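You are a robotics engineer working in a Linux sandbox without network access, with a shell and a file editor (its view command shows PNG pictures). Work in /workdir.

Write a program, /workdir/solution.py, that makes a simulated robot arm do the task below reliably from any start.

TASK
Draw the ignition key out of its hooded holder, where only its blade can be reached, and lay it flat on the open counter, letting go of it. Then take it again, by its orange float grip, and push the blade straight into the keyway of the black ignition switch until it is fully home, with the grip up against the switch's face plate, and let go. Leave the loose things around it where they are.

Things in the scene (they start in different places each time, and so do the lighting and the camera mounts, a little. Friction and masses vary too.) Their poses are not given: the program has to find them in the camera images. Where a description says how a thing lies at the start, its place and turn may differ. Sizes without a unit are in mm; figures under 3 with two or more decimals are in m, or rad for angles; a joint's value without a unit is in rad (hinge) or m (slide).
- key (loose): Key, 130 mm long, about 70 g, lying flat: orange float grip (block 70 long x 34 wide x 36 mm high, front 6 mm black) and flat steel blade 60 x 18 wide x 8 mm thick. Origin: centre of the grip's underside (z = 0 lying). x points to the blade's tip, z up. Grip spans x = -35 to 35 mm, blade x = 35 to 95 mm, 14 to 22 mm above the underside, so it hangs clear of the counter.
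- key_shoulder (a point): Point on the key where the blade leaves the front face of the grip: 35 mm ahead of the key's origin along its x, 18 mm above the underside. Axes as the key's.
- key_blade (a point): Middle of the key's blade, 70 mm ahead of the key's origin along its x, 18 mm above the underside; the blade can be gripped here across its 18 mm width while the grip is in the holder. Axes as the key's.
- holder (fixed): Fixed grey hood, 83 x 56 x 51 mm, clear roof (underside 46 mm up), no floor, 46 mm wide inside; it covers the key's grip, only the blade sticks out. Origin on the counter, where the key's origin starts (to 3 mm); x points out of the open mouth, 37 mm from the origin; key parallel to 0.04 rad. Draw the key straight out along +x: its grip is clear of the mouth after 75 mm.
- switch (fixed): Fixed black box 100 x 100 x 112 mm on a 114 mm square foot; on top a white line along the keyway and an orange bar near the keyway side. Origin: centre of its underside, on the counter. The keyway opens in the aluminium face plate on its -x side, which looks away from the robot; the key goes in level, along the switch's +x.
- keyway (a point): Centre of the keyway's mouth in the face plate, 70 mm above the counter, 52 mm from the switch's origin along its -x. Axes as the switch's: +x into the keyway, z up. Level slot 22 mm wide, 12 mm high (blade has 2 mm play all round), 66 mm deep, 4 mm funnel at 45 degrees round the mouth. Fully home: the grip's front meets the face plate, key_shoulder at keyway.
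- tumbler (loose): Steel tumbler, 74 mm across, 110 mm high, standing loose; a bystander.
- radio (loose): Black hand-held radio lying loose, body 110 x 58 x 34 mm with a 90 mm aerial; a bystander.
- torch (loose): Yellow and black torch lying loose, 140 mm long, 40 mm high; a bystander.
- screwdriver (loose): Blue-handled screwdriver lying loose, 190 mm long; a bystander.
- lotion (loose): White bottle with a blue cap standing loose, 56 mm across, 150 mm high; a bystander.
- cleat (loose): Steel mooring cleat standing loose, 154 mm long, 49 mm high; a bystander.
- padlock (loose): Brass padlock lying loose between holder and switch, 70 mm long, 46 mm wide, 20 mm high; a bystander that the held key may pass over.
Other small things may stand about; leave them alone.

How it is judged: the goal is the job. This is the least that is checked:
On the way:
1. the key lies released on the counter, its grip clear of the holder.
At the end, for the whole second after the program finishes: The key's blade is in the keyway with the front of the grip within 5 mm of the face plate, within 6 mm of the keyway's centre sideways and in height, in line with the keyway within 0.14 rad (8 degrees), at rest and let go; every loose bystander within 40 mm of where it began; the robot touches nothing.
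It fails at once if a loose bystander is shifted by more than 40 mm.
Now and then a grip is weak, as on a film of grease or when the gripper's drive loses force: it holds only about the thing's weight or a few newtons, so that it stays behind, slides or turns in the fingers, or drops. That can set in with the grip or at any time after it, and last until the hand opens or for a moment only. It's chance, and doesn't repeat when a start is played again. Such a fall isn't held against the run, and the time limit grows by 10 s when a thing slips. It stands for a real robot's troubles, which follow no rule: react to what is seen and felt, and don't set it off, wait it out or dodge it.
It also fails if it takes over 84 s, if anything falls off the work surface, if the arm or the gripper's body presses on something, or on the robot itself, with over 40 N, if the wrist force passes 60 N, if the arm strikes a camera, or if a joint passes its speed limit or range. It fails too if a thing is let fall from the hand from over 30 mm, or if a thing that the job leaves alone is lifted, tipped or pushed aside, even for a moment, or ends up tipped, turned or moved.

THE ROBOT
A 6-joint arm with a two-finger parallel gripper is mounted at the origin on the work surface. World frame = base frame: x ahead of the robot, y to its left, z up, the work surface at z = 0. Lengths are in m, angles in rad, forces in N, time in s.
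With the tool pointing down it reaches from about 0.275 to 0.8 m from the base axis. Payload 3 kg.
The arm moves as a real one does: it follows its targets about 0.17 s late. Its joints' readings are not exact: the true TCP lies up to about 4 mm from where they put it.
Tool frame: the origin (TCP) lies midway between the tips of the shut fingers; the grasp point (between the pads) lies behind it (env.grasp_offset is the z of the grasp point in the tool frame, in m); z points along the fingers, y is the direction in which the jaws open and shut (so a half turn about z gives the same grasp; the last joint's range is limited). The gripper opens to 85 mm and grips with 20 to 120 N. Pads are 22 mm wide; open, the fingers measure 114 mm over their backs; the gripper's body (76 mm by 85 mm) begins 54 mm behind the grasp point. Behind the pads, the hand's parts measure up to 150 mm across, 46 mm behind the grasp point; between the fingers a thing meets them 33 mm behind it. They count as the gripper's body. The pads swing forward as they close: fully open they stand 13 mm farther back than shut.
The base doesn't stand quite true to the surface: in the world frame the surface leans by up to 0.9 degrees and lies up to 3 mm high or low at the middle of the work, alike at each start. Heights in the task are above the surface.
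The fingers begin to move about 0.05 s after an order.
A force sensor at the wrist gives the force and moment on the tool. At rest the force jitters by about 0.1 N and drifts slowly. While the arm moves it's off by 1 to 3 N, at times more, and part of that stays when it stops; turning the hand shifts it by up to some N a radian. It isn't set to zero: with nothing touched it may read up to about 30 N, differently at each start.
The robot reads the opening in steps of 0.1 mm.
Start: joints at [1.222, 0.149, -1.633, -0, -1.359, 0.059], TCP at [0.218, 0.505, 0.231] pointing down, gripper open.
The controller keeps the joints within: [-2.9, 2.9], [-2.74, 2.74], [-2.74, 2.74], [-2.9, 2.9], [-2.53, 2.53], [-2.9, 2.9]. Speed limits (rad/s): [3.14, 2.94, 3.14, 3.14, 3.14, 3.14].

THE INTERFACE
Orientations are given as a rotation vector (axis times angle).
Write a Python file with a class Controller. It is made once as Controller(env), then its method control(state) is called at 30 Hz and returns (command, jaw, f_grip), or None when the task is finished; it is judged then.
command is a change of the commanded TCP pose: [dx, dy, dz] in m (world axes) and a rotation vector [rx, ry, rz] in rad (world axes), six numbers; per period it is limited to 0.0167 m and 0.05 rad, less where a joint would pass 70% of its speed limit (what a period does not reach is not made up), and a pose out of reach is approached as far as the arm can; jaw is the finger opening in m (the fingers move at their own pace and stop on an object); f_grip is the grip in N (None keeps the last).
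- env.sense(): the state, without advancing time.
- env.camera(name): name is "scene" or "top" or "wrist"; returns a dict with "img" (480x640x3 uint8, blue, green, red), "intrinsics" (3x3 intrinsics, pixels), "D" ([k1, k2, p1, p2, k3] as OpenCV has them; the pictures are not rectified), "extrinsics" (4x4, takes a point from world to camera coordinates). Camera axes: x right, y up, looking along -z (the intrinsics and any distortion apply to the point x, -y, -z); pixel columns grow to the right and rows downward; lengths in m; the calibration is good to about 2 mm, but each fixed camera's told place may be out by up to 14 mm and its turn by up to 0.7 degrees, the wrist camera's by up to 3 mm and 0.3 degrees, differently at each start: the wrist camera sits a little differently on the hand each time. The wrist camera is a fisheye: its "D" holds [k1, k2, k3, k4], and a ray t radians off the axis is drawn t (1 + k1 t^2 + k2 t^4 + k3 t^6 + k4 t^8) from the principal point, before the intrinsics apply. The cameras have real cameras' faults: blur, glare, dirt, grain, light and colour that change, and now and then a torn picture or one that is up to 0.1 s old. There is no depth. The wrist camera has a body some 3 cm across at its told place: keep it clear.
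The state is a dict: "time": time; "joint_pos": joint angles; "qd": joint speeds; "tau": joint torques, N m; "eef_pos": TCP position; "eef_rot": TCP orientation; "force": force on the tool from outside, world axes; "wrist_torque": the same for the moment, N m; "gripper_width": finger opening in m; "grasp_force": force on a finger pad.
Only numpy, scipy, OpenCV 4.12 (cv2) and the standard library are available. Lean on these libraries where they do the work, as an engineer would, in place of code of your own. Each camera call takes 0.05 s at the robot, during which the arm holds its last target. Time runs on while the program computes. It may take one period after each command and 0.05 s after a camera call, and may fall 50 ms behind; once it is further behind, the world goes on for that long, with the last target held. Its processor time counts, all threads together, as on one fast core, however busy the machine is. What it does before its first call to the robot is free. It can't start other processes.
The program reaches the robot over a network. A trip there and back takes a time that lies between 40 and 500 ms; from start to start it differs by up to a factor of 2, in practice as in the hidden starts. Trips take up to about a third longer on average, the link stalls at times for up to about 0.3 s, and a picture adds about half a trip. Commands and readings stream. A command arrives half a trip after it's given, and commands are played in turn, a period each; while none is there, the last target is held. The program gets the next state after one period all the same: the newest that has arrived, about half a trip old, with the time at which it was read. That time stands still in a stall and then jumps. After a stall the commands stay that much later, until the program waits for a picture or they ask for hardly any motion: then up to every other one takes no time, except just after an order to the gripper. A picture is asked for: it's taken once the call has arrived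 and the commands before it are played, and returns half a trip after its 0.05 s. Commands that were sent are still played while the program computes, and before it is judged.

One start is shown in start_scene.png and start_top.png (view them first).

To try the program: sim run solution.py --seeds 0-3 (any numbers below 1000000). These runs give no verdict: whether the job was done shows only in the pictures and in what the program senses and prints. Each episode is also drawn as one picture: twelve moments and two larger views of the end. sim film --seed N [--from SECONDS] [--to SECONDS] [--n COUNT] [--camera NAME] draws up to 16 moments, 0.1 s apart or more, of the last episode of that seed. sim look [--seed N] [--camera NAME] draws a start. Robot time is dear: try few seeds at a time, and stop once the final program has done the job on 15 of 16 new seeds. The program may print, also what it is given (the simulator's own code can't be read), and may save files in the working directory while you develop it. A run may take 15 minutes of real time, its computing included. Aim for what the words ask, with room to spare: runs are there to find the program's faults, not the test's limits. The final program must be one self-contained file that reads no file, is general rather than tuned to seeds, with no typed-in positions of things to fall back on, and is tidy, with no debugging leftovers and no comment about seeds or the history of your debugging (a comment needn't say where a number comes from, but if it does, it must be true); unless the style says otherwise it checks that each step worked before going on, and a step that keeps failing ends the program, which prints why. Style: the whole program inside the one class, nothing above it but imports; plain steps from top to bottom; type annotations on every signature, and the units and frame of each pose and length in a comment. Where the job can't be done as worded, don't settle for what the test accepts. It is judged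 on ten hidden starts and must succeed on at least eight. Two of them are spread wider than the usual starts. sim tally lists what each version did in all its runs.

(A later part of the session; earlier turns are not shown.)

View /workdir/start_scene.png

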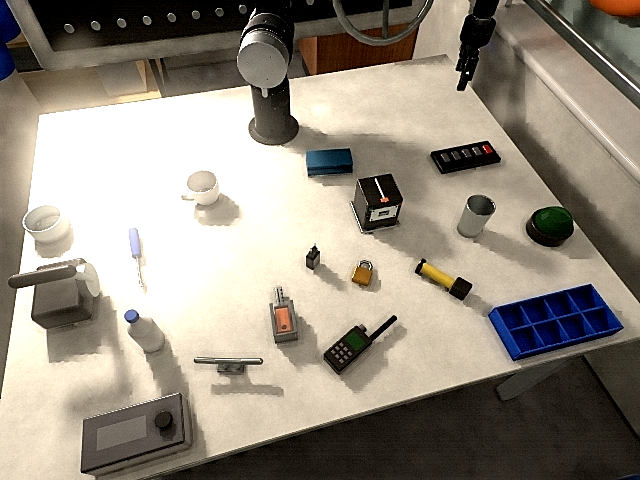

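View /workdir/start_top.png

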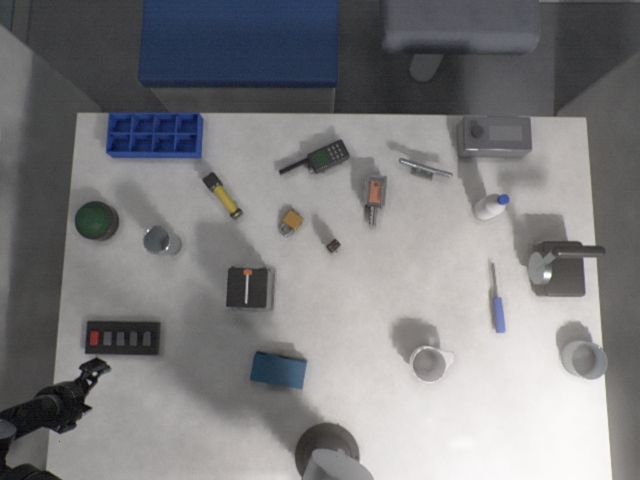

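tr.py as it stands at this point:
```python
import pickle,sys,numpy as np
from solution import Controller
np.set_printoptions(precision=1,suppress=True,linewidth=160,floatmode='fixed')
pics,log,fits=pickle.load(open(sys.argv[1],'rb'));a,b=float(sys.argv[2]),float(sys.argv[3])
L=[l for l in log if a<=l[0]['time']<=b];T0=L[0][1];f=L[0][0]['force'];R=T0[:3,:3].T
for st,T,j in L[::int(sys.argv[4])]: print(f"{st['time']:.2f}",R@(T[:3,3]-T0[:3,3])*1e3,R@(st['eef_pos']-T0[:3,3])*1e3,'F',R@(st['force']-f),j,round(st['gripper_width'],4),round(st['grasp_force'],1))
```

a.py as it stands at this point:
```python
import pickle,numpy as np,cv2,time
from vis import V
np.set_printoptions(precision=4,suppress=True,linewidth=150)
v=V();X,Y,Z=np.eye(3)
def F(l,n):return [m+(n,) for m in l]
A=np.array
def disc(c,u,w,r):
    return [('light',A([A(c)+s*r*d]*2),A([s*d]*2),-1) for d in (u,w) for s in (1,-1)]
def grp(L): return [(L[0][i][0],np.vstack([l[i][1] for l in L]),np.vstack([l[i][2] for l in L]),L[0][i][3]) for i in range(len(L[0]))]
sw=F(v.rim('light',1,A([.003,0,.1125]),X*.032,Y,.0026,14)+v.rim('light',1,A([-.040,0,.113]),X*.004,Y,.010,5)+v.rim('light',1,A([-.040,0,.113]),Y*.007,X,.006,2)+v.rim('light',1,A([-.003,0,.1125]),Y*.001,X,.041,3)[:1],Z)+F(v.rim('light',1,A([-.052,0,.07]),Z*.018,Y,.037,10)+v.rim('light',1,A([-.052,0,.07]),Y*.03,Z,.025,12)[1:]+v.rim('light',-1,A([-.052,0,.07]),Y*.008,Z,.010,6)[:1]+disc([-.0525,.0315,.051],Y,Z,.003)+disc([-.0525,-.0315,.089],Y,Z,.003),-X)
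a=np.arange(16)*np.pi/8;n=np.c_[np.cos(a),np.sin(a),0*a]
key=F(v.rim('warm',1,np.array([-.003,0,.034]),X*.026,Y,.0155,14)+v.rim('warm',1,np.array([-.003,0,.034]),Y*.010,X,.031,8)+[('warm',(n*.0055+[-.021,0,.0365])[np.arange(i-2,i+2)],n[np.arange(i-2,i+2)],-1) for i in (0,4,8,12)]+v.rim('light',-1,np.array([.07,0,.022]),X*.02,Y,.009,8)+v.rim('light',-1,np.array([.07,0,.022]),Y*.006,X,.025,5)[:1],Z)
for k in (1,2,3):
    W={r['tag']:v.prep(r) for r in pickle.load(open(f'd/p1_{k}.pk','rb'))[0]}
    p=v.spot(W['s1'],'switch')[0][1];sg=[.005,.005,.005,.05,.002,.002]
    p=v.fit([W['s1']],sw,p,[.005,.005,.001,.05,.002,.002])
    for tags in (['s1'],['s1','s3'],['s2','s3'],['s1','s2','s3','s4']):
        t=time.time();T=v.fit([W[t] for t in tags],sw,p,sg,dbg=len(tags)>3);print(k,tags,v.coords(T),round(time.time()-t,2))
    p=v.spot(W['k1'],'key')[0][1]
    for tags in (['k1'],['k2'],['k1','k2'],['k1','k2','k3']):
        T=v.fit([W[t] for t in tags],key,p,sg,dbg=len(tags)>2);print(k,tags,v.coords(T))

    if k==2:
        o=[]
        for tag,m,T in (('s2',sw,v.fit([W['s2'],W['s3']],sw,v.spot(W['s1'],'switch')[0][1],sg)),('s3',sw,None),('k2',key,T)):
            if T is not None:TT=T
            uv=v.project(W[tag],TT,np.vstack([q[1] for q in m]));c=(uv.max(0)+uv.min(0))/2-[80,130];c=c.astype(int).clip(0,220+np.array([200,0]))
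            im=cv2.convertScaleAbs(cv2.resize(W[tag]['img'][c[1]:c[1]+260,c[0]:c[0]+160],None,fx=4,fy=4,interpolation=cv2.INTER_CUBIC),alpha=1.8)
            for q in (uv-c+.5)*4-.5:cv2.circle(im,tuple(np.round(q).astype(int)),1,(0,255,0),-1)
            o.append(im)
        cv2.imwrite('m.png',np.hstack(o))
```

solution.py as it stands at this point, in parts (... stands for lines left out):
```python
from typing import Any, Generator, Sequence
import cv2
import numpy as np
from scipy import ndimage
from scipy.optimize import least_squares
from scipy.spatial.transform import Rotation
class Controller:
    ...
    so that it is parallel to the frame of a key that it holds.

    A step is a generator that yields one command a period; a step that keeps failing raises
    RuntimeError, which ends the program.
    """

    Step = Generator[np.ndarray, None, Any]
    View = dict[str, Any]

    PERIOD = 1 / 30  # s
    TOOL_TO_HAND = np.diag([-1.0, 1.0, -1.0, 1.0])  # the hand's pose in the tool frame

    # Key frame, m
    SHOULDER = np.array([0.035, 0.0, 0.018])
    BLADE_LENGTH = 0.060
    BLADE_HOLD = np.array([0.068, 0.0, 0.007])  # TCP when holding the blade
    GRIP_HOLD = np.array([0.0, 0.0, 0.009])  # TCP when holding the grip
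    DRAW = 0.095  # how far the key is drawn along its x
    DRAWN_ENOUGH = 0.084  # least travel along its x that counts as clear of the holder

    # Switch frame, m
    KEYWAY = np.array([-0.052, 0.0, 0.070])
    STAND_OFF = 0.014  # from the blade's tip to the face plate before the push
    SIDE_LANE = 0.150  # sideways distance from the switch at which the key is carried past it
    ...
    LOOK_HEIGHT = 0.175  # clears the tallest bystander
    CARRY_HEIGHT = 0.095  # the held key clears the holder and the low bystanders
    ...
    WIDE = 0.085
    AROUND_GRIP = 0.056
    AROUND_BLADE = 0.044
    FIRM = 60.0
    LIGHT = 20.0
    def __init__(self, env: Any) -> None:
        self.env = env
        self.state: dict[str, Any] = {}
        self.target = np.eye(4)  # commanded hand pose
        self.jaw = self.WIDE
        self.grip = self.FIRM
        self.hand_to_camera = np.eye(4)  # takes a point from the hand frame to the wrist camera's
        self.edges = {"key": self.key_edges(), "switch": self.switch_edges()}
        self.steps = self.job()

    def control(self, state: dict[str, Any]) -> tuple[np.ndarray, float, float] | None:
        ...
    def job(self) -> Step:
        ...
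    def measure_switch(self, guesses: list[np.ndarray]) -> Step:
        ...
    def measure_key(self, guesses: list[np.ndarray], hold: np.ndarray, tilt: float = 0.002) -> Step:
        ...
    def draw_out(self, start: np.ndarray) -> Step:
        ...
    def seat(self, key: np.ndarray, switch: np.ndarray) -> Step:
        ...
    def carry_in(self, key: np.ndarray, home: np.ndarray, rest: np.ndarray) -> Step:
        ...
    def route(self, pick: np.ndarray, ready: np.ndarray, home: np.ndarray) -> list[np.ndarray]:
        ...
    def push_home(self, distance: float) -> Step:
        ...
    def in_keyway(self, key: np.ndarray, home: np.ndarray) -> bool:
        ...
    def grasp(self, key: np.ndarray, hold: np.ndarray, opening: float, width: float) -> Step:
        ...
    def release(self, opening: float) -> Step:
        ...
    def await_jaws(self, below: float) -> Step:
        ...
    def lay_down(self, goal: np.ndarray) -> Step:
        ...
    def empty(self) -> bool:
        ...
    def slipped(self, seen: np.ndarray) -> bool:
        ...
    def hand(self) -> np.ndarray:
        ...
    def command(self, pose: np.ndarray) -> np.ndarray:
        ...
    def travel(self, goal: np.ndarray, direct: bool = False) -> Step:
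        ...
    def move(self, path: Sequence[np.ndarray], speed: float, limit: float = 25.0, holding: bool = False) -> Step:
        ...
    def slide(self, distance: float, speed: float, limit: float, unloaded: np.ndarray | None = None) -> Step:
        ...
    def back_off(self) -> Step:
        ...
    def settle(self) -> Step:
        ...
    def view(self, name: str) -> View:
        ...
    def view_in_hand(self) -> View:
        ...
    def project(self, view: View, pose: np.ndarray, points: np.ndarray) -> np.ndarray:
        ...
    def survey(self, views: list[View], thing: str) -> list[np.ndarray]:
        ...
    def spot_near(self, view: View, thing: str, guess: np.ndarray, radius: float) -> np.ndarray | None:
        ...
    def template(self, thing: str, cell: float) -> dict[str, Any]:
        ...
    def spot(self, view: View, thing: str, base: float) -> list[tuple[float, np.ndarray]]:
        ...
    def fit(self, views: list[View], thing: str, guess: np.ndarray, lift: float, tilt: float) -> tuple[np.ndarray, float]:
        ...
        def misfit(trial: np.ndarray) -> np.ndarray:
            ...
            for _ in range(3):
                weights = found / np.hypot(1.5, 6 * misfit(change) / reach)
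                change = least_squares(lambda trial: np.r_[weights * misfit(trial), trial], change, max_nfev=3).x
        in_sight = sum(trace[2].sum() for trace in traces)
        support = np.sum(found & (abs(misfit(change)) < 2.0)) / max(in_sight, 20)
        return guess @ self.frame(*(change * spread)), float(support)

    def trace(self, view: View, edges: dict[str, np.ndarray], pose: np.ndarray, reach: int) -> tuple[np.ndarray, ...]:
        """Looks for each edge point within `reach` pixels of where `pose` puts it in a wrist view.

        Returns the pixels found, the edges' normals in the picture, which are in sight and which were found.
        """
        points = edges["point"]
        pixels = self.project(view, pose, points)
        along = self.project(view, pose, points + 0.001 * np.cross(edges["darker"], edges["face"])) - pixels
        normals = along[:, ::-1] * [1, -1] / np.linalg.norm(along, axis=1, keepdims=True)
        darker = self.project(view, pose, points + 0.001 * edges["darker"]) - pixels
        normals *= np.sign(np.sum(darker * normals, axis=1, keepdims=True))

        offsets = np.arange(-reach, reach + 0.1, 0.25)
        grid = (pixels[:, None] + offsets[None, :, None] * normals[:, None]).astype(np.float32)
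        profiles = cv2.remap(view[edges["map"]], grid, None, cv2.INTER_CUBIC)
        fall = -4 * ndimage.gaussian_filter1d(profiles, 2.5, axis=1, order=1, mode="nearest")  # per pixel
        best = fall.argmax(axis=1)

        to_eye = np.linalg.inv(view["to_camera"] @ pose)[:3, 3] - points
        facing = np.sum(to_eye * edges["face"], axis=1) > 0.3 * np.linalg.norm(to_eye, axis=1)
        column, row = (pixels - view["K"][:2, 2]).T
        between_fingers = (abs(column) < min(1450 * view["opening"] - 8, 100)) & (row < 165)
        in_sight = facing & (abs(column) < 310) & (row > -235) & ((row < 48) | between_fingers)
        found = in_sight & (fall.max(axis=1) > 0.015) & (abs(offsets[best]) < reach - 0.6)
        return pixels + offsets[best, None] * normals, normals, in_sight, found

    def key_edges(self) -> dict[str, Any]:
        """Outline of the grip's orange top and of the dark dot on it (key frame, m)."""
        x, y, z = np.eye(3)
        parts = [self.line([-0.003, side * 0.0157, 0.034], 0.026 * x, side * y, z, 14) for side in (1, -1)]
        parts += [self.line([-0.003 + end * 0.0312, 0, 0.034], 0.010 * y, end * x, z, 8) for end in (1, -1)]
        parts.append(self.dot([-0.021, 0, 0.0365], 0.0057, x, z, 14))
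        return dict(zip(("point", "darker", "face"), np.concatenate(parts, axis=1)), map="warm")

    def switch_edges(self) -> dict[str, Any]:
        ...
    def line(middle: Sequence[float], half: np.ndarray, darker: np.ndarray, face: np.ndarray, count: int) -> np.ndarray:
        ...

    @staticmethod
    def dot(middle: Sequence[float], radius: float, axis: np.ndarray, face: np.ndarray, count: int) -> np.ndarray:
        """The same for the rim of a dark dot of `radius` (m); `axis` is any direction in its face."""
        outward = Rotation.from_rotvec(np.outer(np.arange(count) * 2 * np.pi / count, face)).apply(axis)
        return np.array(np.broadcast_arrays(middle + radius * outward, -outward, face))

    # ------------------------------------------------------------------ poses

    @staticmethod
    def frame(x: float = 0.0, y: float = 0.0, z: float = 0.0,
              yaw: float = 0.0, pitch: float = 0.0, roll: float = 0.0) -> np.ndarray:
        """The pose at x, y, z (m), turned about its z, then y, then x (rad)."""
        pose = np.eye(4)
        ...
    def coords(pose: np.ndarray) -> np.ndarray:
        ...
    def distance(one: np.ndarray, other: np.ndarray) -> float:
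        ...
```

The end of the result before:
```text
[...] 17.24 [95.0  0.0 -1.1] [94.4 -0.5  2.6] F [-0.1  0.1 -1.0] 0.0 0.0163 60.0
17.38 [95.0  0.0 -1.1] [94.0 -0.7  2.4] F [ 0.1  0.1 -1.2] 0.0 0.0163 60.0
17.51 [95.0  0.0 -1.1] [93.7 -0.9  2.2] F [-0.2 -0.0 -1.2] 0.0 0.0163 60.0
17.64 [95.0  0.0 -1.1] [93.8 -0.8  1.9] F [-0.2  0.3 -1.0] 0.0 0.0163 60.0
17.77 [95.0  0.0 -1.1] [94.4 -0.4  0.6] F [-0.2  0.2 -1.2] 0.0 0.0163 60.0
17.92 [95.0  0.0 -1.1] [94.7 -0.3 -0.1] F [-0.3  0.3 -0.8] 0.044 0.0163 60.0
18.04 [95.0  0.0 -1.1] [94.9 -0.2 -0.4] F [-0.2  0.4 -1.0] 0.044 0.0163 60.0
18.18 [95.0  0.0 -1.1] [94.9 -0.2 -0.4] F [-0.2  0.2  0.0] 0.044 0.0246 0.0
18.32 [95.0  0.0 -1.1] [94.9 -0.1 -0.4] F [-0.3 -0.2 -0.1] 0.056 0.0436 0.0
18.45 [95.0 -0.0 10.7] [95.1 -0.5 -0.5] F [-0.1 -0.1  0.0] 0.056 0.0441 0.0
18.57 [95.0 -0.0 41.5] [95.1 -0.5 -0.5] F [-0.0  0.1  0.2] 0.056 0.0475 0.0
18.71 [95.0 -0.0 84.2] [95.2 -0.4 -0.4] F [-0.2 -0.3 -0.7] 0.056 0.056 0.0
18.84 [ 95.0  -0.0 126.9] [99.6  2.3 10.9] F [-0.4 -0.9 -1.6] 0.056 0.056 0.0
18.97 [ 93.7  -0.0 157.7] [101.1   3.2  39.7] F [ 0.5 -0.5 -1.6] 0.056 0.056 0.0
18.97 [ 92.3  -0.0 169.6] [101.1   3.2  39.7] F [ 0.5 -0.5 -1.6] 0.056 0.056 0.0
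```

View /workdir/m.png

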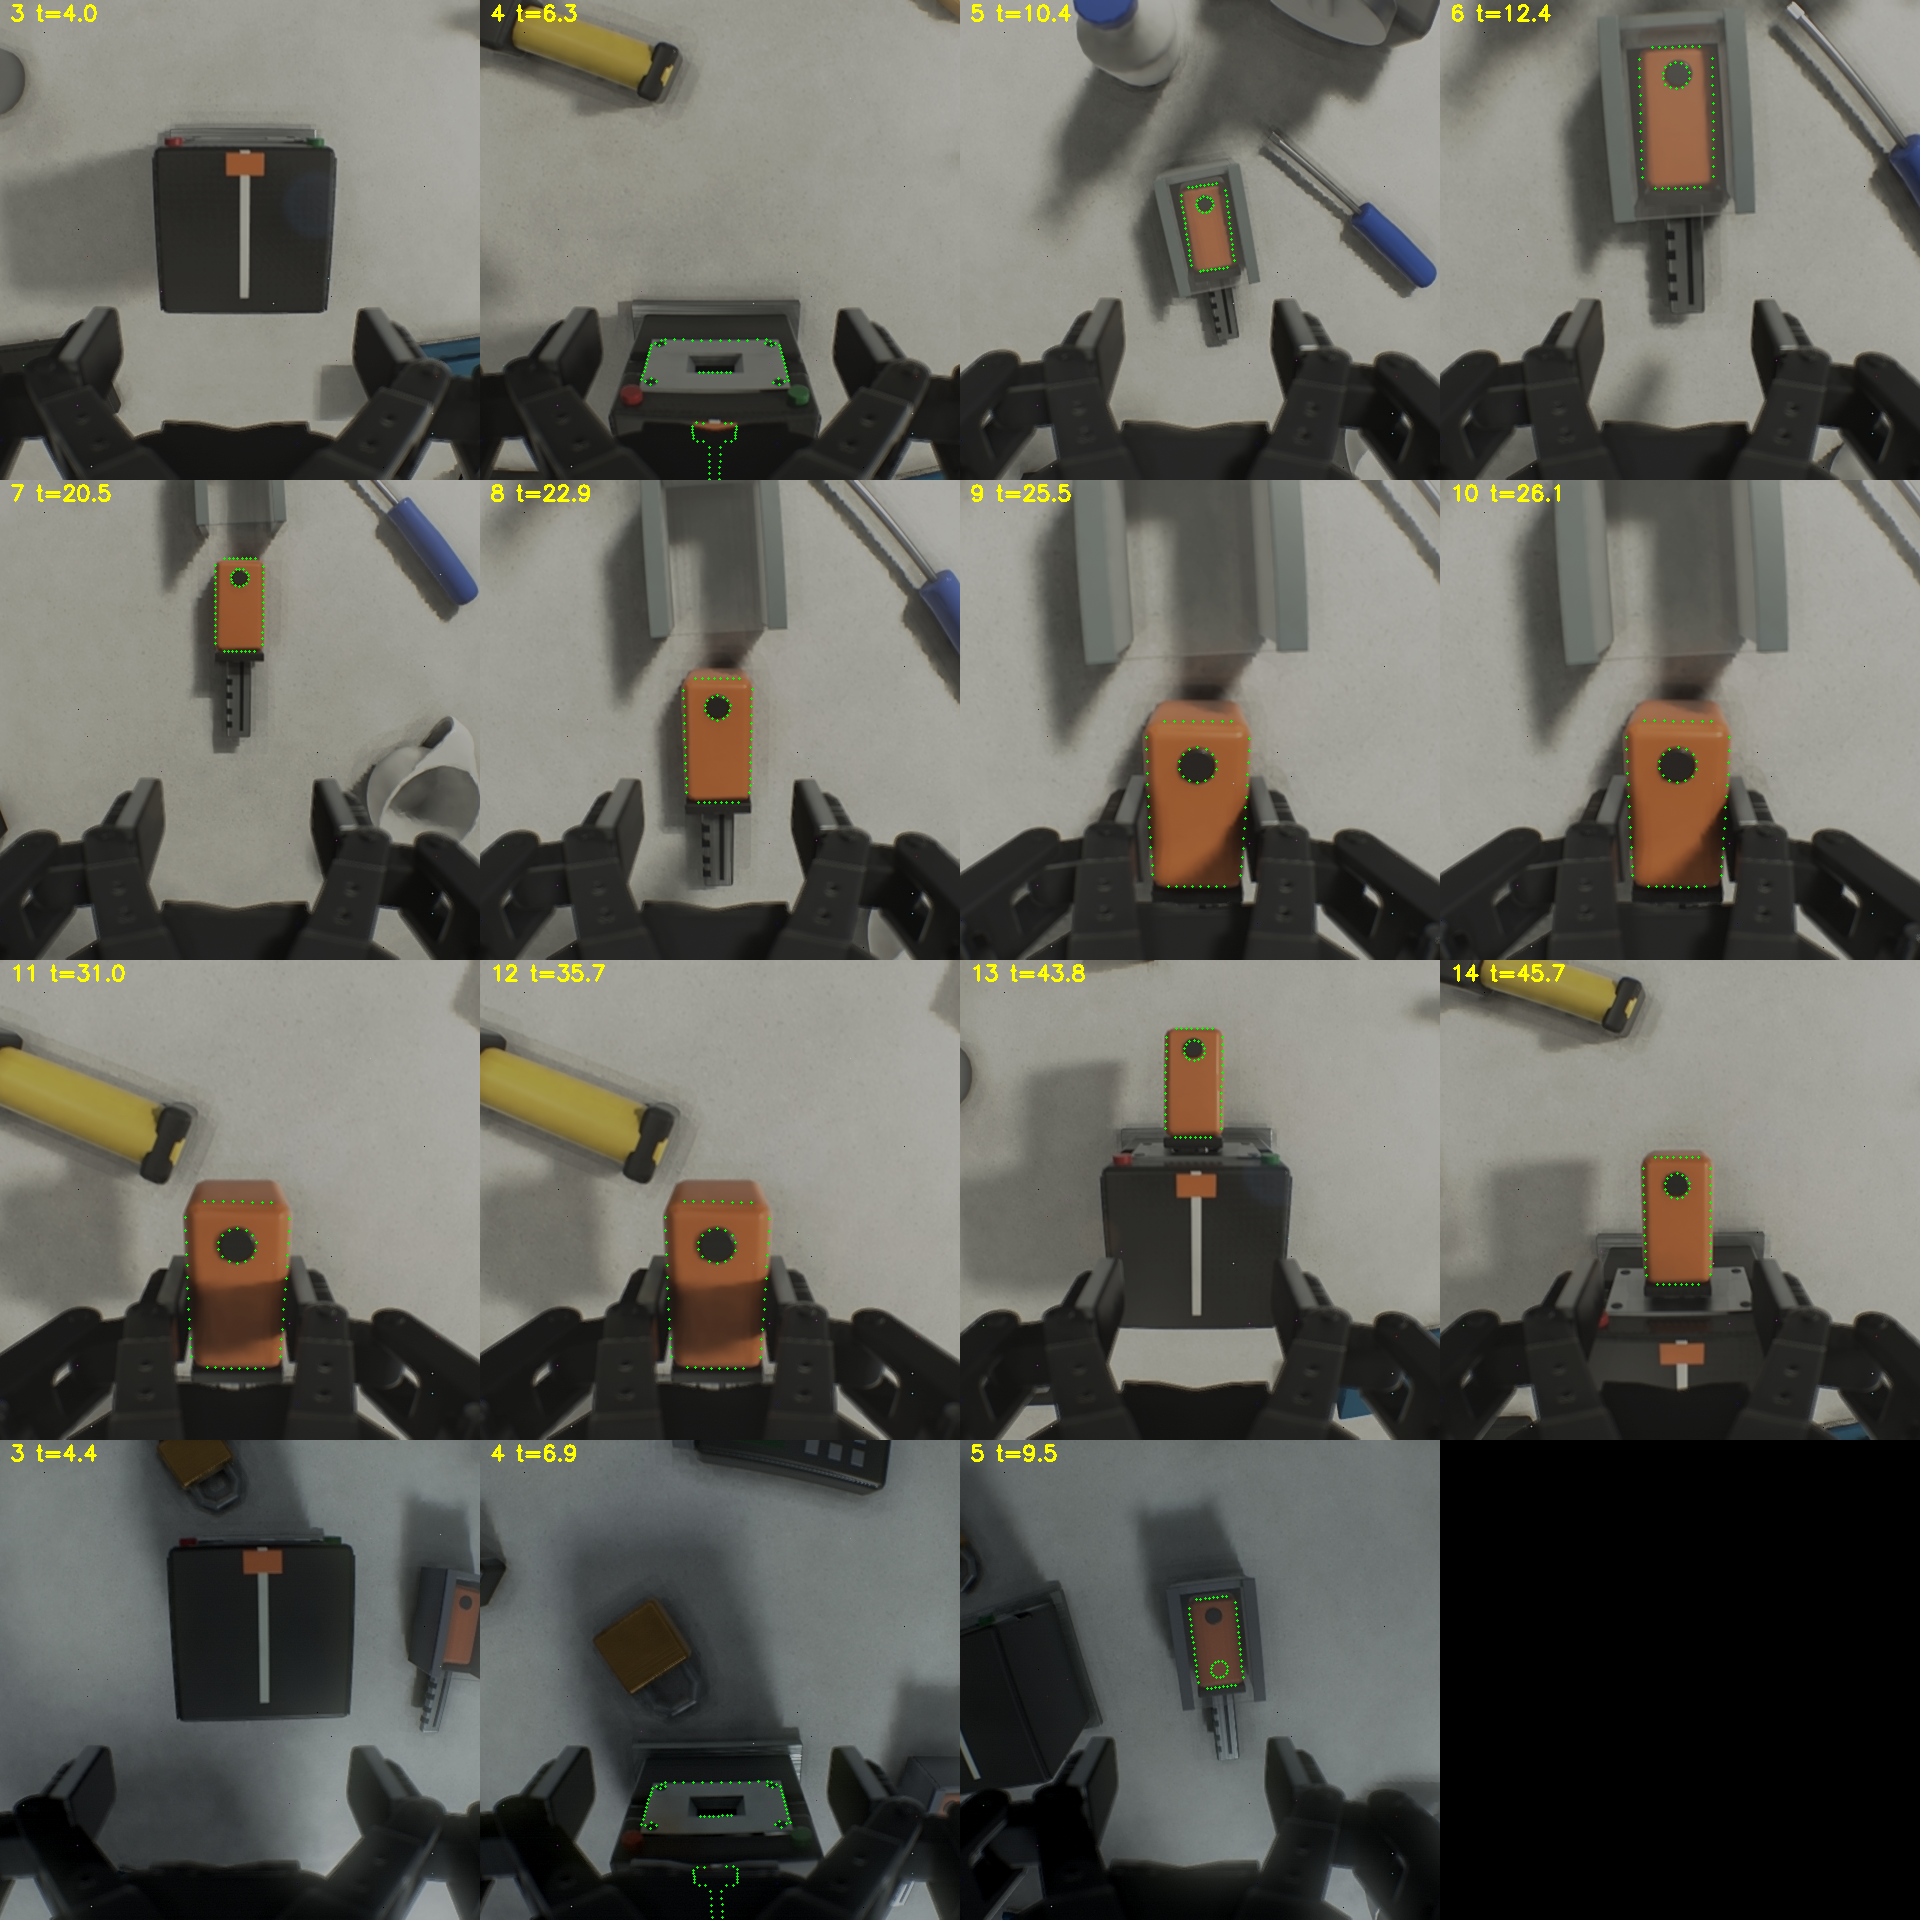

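```bash
cd /workdir; python3 tr.py d/r5_* 24.8 27.5 3
```

```text
24.80 [0.0 0.0 0.0] [-0.2  0.0  0.8] F [0.0 0.0 0.0] 0.0 0.0524 0.0
24.90 [0.0 0.0 0.0] [-0.2  0.0  0.8] F [0.0 0.2 0.1] 0.0 0.0378 0.0
24.99 [0.0 0.0 0.0] [-0.5 -0.1  1.0] F [ 1.0  1.0 25.5] 0.0 0.0329 63.0
25.10 [0.0 0.0 0.0] [-0.6 -0.1  1.1] F [ 0.6  1.0 26.1] 0.0 0.0329 63.0
25.19 [0.0 0.0 0.0] [-0.6 -0.1  1.0] F [ 0.8  1.3 25.9] 0.0 0.0329 63.0
25.61 [-0.4 -0.1  0.8] [-0.4 -0.1  0.8] F [-0.1  0.3 -0.3] 0.0 0.0339 5.8
25.71 [-0.4 -0.1  0.8] [-0.4 -0.1  0.8] F [-0.1  0.3 -0.2] 0.0 0.0339 5.8
25.81 [-0.4 -0.1  0.8] [-0.4 -0.0  0.7] F [-0.1  0.3 -0.4] 0.0 0.0339 5.8
26.22 [-0.4 -0.1  3.2] [-0.5 -0.1  0.9] F [-2.4 -0.3 11.5] 0.0 0.0329 60.6
26.31 [-0.4 -0.1 13.0] [-0.6 -0.1  1.0] F [-2.6 -0.3 11.6] 0.0 0.0329 60.6
26.42 [-0.4 -0.1 30.1] [-0.5 -0.1  0.9] F [-2.3 -0.6 11.7] 0.0 0.0329 60.6
26.52 [-0.3 -0.1 52.0] [-0.5 -0.1  0.9] F [-2.4 -0.5 11.4] 0.0 0.0329 60.6
26.62 [ 3.5 -3.6 68.8] [0.9 0.6 2.0] F [-1.1 -0.5 -1.4] 0.0 0.0329 59.6
26.72 [ 12.7 -12.1  78.3] [ 4.9  2.7 11.4] F [ 0.8  0.2 -2.7] 0.0 0.0329 59.6
26.82 [ 27.2 -25.5  80.6] [ 4.7  2.6 30.5] F [-0.1  0.6 -0.2] 0.0 0.0329 59.6
26.92 [ 43.4 -40.4  80.6] [ 3.8  2.2 49.9] F [-0.2  1.2 -1.0] 0.0 0.0329 59.6
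27.02 [ 59.6 -55.3  80.6] [ 7.4 -1.6 65.3] F [ 0.4  1.2 -2.0] 0.0 0.0329 59.6
27.12 [ 75.8 -70.2  80.6] [ 14.3 -15.5  78.7] F [-0.5 -0.1 -0.8] 0.0 0.0329 59.6
27.22 [ 92.0 -85.1  80.6] [ 26.8 -29.2  82.3] F [-0.9 -0.5 -2.0] 0.0 0.0329 59.6
27.31 [ 108.1 -100.0   80.6] [ 42.1 -42.4  82.5] F [ 0.1  0.1 -1.2] 0.0 0.0329 59.6
27.42 [ 124.3 -114.9   80.6] [ 60.3 -58.2  82.4] F [ 0.8  1.2 -1.5] 0.0 0.0329 59.6
```

```bash
cd /workdir; python3 - <<'E'
s=open('solution.py').read()
a=s.index("    def key_edges(");b=s.index("    # ------------------------------------------------------------------ poses")
s=s[:a]+'''    def grip_edges(self) -> np.ndarray:
        """Outline of the grip's orange top and of the dark dot on it (key frame, m)."""
        x, y, z = np.eye(3)
        walls = [self.line([-0.003, side * 0.0167, 0.032], 0.026 * x, side * y, z, 12) for side in (1, -1)]
        walls.append(self.line([-0.0347, 0, 0.032], 0.010 * y, -x, z, 8))
        edges = np.concatenate([*walls, self.line([0.029, 0, 0.035], 0.010 * y, x, z, 10),
                                self.dot([-0.021, 0, 0.0365], 0.0057, x, z, 16)])
        edges["wall"][:sum(map(len, walls))] = True
        edges["colour"] = True
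        return edges

    def blade_edges(self) -> np.ndarray:
        """The blade's sides, its tip and the groove along it (key frame, m)."""
        x, y, z = np.eye(3)
        parts = [self.line([0.095, 0, 0.022], 0.006 * y, -x, z, 4)]
        for side in (1, -1):
            parts += [self.line([0.072, side * 0.009, 0.022], 0.020 * x, -side * y, z, 5),
                      self.line([0.070, 0.0025 + side * 0.0014, 0.022], 0.017 * x, -side * y, z, 6)]
        return np.concatenate(parts)

    def switch_edges(self) -> np.ndarray:
        """The line and bar on top, and the face plate's outline, mouth and screws (switch frame, m)."""
        x, y, z = np.eye(3)
        parts = [self.line([0.038, 0, 0.1125], 0.001 * y, x, z, 3),
                 self.line([-0.052, 0, 0.045], 0.030 * y, -z, -x, 12),
                 self.line([-0.052, 0, 0.080], 0.008 * y, -z, -x, 8)]
        for side in (1, -1):
            parts += [self.line([0.003, side * 0.0026, 0.1125], 0.032 * x, side * y, z, 14),
                      self.line([-0.0396, side * 0.010, 0.113], 0.004 * x, side * y, z, 5),
                      self.line([-0.052, side * 0.037, 0.070], 0.018 * z, side * y, -x, 10)]
            for end in (1, -1):
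                parts += [self.line([-0.0396 + end * 0.006, side * 0.0065, 0.113], 0.0015 * y, end * x, z, 2),
                          self.dot([-0.0525, side * 0.032, 0.070 + end * 0.0197], 0.0027, y, -x, 4)]
        return np.concatenate(parts)

    def line(self, middle: Sequence[float], half: np.ndarray, darker: np.ndarray, face: np.ndarray,
             count: int) -> np.ndarray:
        """Edge points from `middle - half` to `middle + half` (m)."""
        edges = np.zeros(count, self.EDGE)
        edges["point"], edges["darker"], edges["face"] = middle + np.linspace(-half, half, count), darker, face
        return edges

    def dot(self, middle: Sequence[float], radius: float, axis: np.ndarray, face: np.ndarray, count: int) -> np.ndarray:
        """Edge points round a dark dot of `radius` at `middle` (m); `axis` is any direction in its face."""
        outward = Rotation.from_rotvec(np.outer(np.arange(count) * 2 * np.pi / count, face)).apply(axis)
        edges = np.zeros(count, self.EDGE)
        edges["point"], edges["darker"], edges["face"] = middle + radius * outward, -outward, face
        return edges

'''+s[b:]
s=s.replace('''    View = dict[str, Any]
''','''    View = dict[str, Any]
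    EDGE = np.dtype([
        ("point", float, 3),  # m, in the frame of the thing that it belongs to
        ("darker", float, 3),  # direction across the edge, to its darker or less orange side
        ("face", float, 3),  # normal of the face that it lies in
        ("colour", bool),  # an edge in colour rather than in brightness
        ("wall", bool),  # tops a wall of the same colour, so it shows only while the wall does not
    ])
''')
s=s.replace('''        self.edges = {"key": self.key_edges(), "switch": self.switch_edges()}''','''        self.edges = {"grip": self.grip_edges(), "switch": self.switch_edges()}
        self.edges["key"] = np.concatenate([self.edges["grip"], self.blade_edges()])''')
s=s.replace("edges: dict[str, np.ndarray], pose","edges: np.ndarray, pose")
a=s.index('        profiles = cv2.remap(');b=s.index('        return pixels + offsets[best')
s=s[:a]+'''        warm, light = (cv2.remap(view[name], grid, None, cv2.INTER_CUBIC) for name in ("warm", "light"))
        profiles = np.where(edges["colour"][:, None], warm, light)
        fall = -4 * ndimage.gaussian_filter1d(profiles, 2.5, axis=1, order=1, mode="nearest")  # per pixel
        best, strength = fall.argmax(axis=1), fall.max(axis=1)

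        to_eye = np.linalg.inv(view["to_camera"] @ pose)[:3, 3] - points
        to_eye /= np.linalg.norm(to_eye, axis=1, keepdims=True)
        shows = np.sum(to_eye * edges["face"], axis=1) > 0.3
        shows &= ~edges["wall"] | (np.sum(to_eye * edges["darker"], axis=1) < 0.03)
        column, row = (pixels - view["K"][:2, 2]).T  # from the picture's middle; the hand fills its lower part
        between_fingers = (abs(column) < min(1450 * view["opening"] + 5, 100)) & (row < 175)
        in_sight = shows & (abs(column) < 310) & (row > -235) & ((row < 48) | between_fingers)
        found = in_sight & (strength > max(0.012, 0.2 * np.percentile(strength, 75))) & (abs(offsets[best]) < reach - 0.6)
'''+s[b:]
open('solution.py','w').write(s)
E
cat > cal.py <<'E'
import pickle,sys,numpy as np,glob
from solution import Controller
np.set_printoptions(precision=4,suppress=True,linewidth=170)
class E:
    def camera(s,n):return s.r
e=E();c=Controller(e)
def V(r):
    e.r=r;c.state=r['st'];return c.view(r['cam'])
G=np.repeat(np.arange(13),[12,12,8,10,4,4,4,4,4,5,6,5,6]);G[42:58]=4+((np.arange(16)+2)//4)%4
def resid(v,T,m='key'):
    ed=c.edges[m];q,n,vis,f=c.trace(v,ed,T,5);p=c.project(v,T,ed['point']);o=np.sum((c.project(v,T,ed['point']+.001*ed['darker'])-p)*n,1)
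    r=np.sum((q-p)*n,1)/o;g=G[:len(ed)]
    print('     ',' '.join(f'{np.median(r[f&(g==i)]):5.2f}' if (f&(g==i)).sum()>1 else '  -  ' for i in range(g.max()+1)))
def case(name,vs):
    T=max(c.spot(vs[0],'key',0),key=lambda m:m[0])[1]
    F=[c.fit(vs[:1],'key',T@t,.005,.002) for t in (np.eye(4),c.frame(x=-.005,yaw=np.pi))]
    T=max(F,key=lambda f:f[1])[0];T2,s=c.fit(vs,'key',T,.005,.002)
    print(name,[round(f[1],2) for f in F],c.coords(T)[:4],c.coords(T2)[:4],round(s,2))
    for v in vs:resid(v,T2)
    return T2
if __name__=='__main__':
  print('       +y    -y   rear  front  dot+x  +y    -x    -y    tip   +side +grv -side -grv')
  for k in (1,2,3):
    W={r['tag']:V(r) for r in pickle.load(open(f'd/p1_{k}.pk','rb'))[0]};case(k,[W['k1'],W['k2'],W['k3']])
  P=pickle.load(open(glob.glob('d/r4_*')[0],'rb'))[0];case('r4',[V(P[5])])
  P=pickle.load(open(glob.glob('d/r5_*')[0],'rb'))[0];case('r5',[V(P[5]),V(P[6])]);T=case('r5',[V(P[7]),V(P[8])])
  v=V(P[9]);T,s=c.fit([v],'grip',T,.005,.002);print(c.coords(T),s);resid(v,T,'grip')
E
python3 cal.py
```

```text
       +y    -y   rear  front  dot+x  +y    -x    -y    tip   +side +grv -side -grv
1 [0.99, 0.54] [ 0.5619 -0.2823 -0.0015  2.2451] [ 0.5619 -0.2831 -0.0028  2.247 ] 0.81
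      -0.26  0.88 -1.23  0.45  0.52  1.12  0.78 -0.17 -1.90  0.19  0.76 -1.06 -0.76
      -0.46 -0.47 -1.02 -0.30  0.69  0.51 -0.46 -0.00 -1.21 -0.52  0.26 -0.51 -0.13
       0.92 -0.05 -0.24 -0.38  0.81  0.04 -1.00  0.04 -1.80 -0.75 -0.11 -0.11  0.11
2 [0.87, 0.56] [ 0.5327 -0.1096  0.0023  3.0442] [ 0.5328 -0.1103  0.0008  3.0428] 0.85
      -0.70  0.51  0.18  0.35  1.29  1.60  0.43 -0.25  3.30  0.00  0.74 -0.65 -0.92
      -0.12 -0.23 -1.62 -0.11  0.87  0.61 -0.06  0.28   -   -0.25  0.19  0.06 -0.25
      -0.18 -0.62   -    0.27  0.60  0.13   -    0.48   -   -0.41 -0.10  0.31 -0.05
3 [0.85, 0.35] [ 0.5015 -0.377  -0.0081  2.1616] [ 0.5016 -0.378  -0.0056  2.1575] 0.82
      -1.87  0.09 -1.25  0.27  0.44  1.30  0.96  0.43 -1.48  0.00  0.48   -   -0.39
      -1.54 -0.58 -0.37 -0.18  0.87  0.74  0.00  0.00 -1.51 -0.26  0.20   -    0.00
       0.19 -0.19 -0.15 -0.29  0.64  0.45 -0.56  0.13 -1.73 -0.44  0.00 -0.27  0.00
r4 [0.55, 0.93] [ 0.5331 -0.1097  0.0001  3.0452] [ 0.533  -0.1097 -0.      3.0456] 0.92
       0.00  0.00   -    0.00  1.11  0.93  0.34  0.59 -2.46 -0.78  0.19  0.00 -0.29
r5 [0.89, 0.43] [ 0.502  -0.3772 -0.0028  2.1559] [ 0.5019 -0.3776 -0.0028  2.1574] 0.81
      -1.70  0.00   -    0.19  0.18  1.47  1.40  0.52 -2.24  0.00  0.49 -0.78 -0.49
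      -1.56 -0.27 -0.46 -0.83  0.65  0.48 -0.06  0.32 -0.50 -0.50  0.00  0.00  0.18
r5 [0.85, 0.59] [ 0.4513 -0.2975 -0.0013  2.1314] [ 0.4508 -0.2975 -0.0034  2.1286] 0.89
      -0.26  0.60  1.14 -0.09  1.79  1.68  0.85  0.85  0.00  0.00  0.37 -0.18 -0.18
       0.12 -0.64   -    0.14  0.97  0.71  0.53  0.94 -0.20 -0.29  0.15  0.00 -0.14
[ 0.4496 -0.298  -0.0037  2.1278 -0.0001 -0.0001] 0.92
      -0.12  0.00   -    0.00  0.39  0.69  0.20  0.20
```

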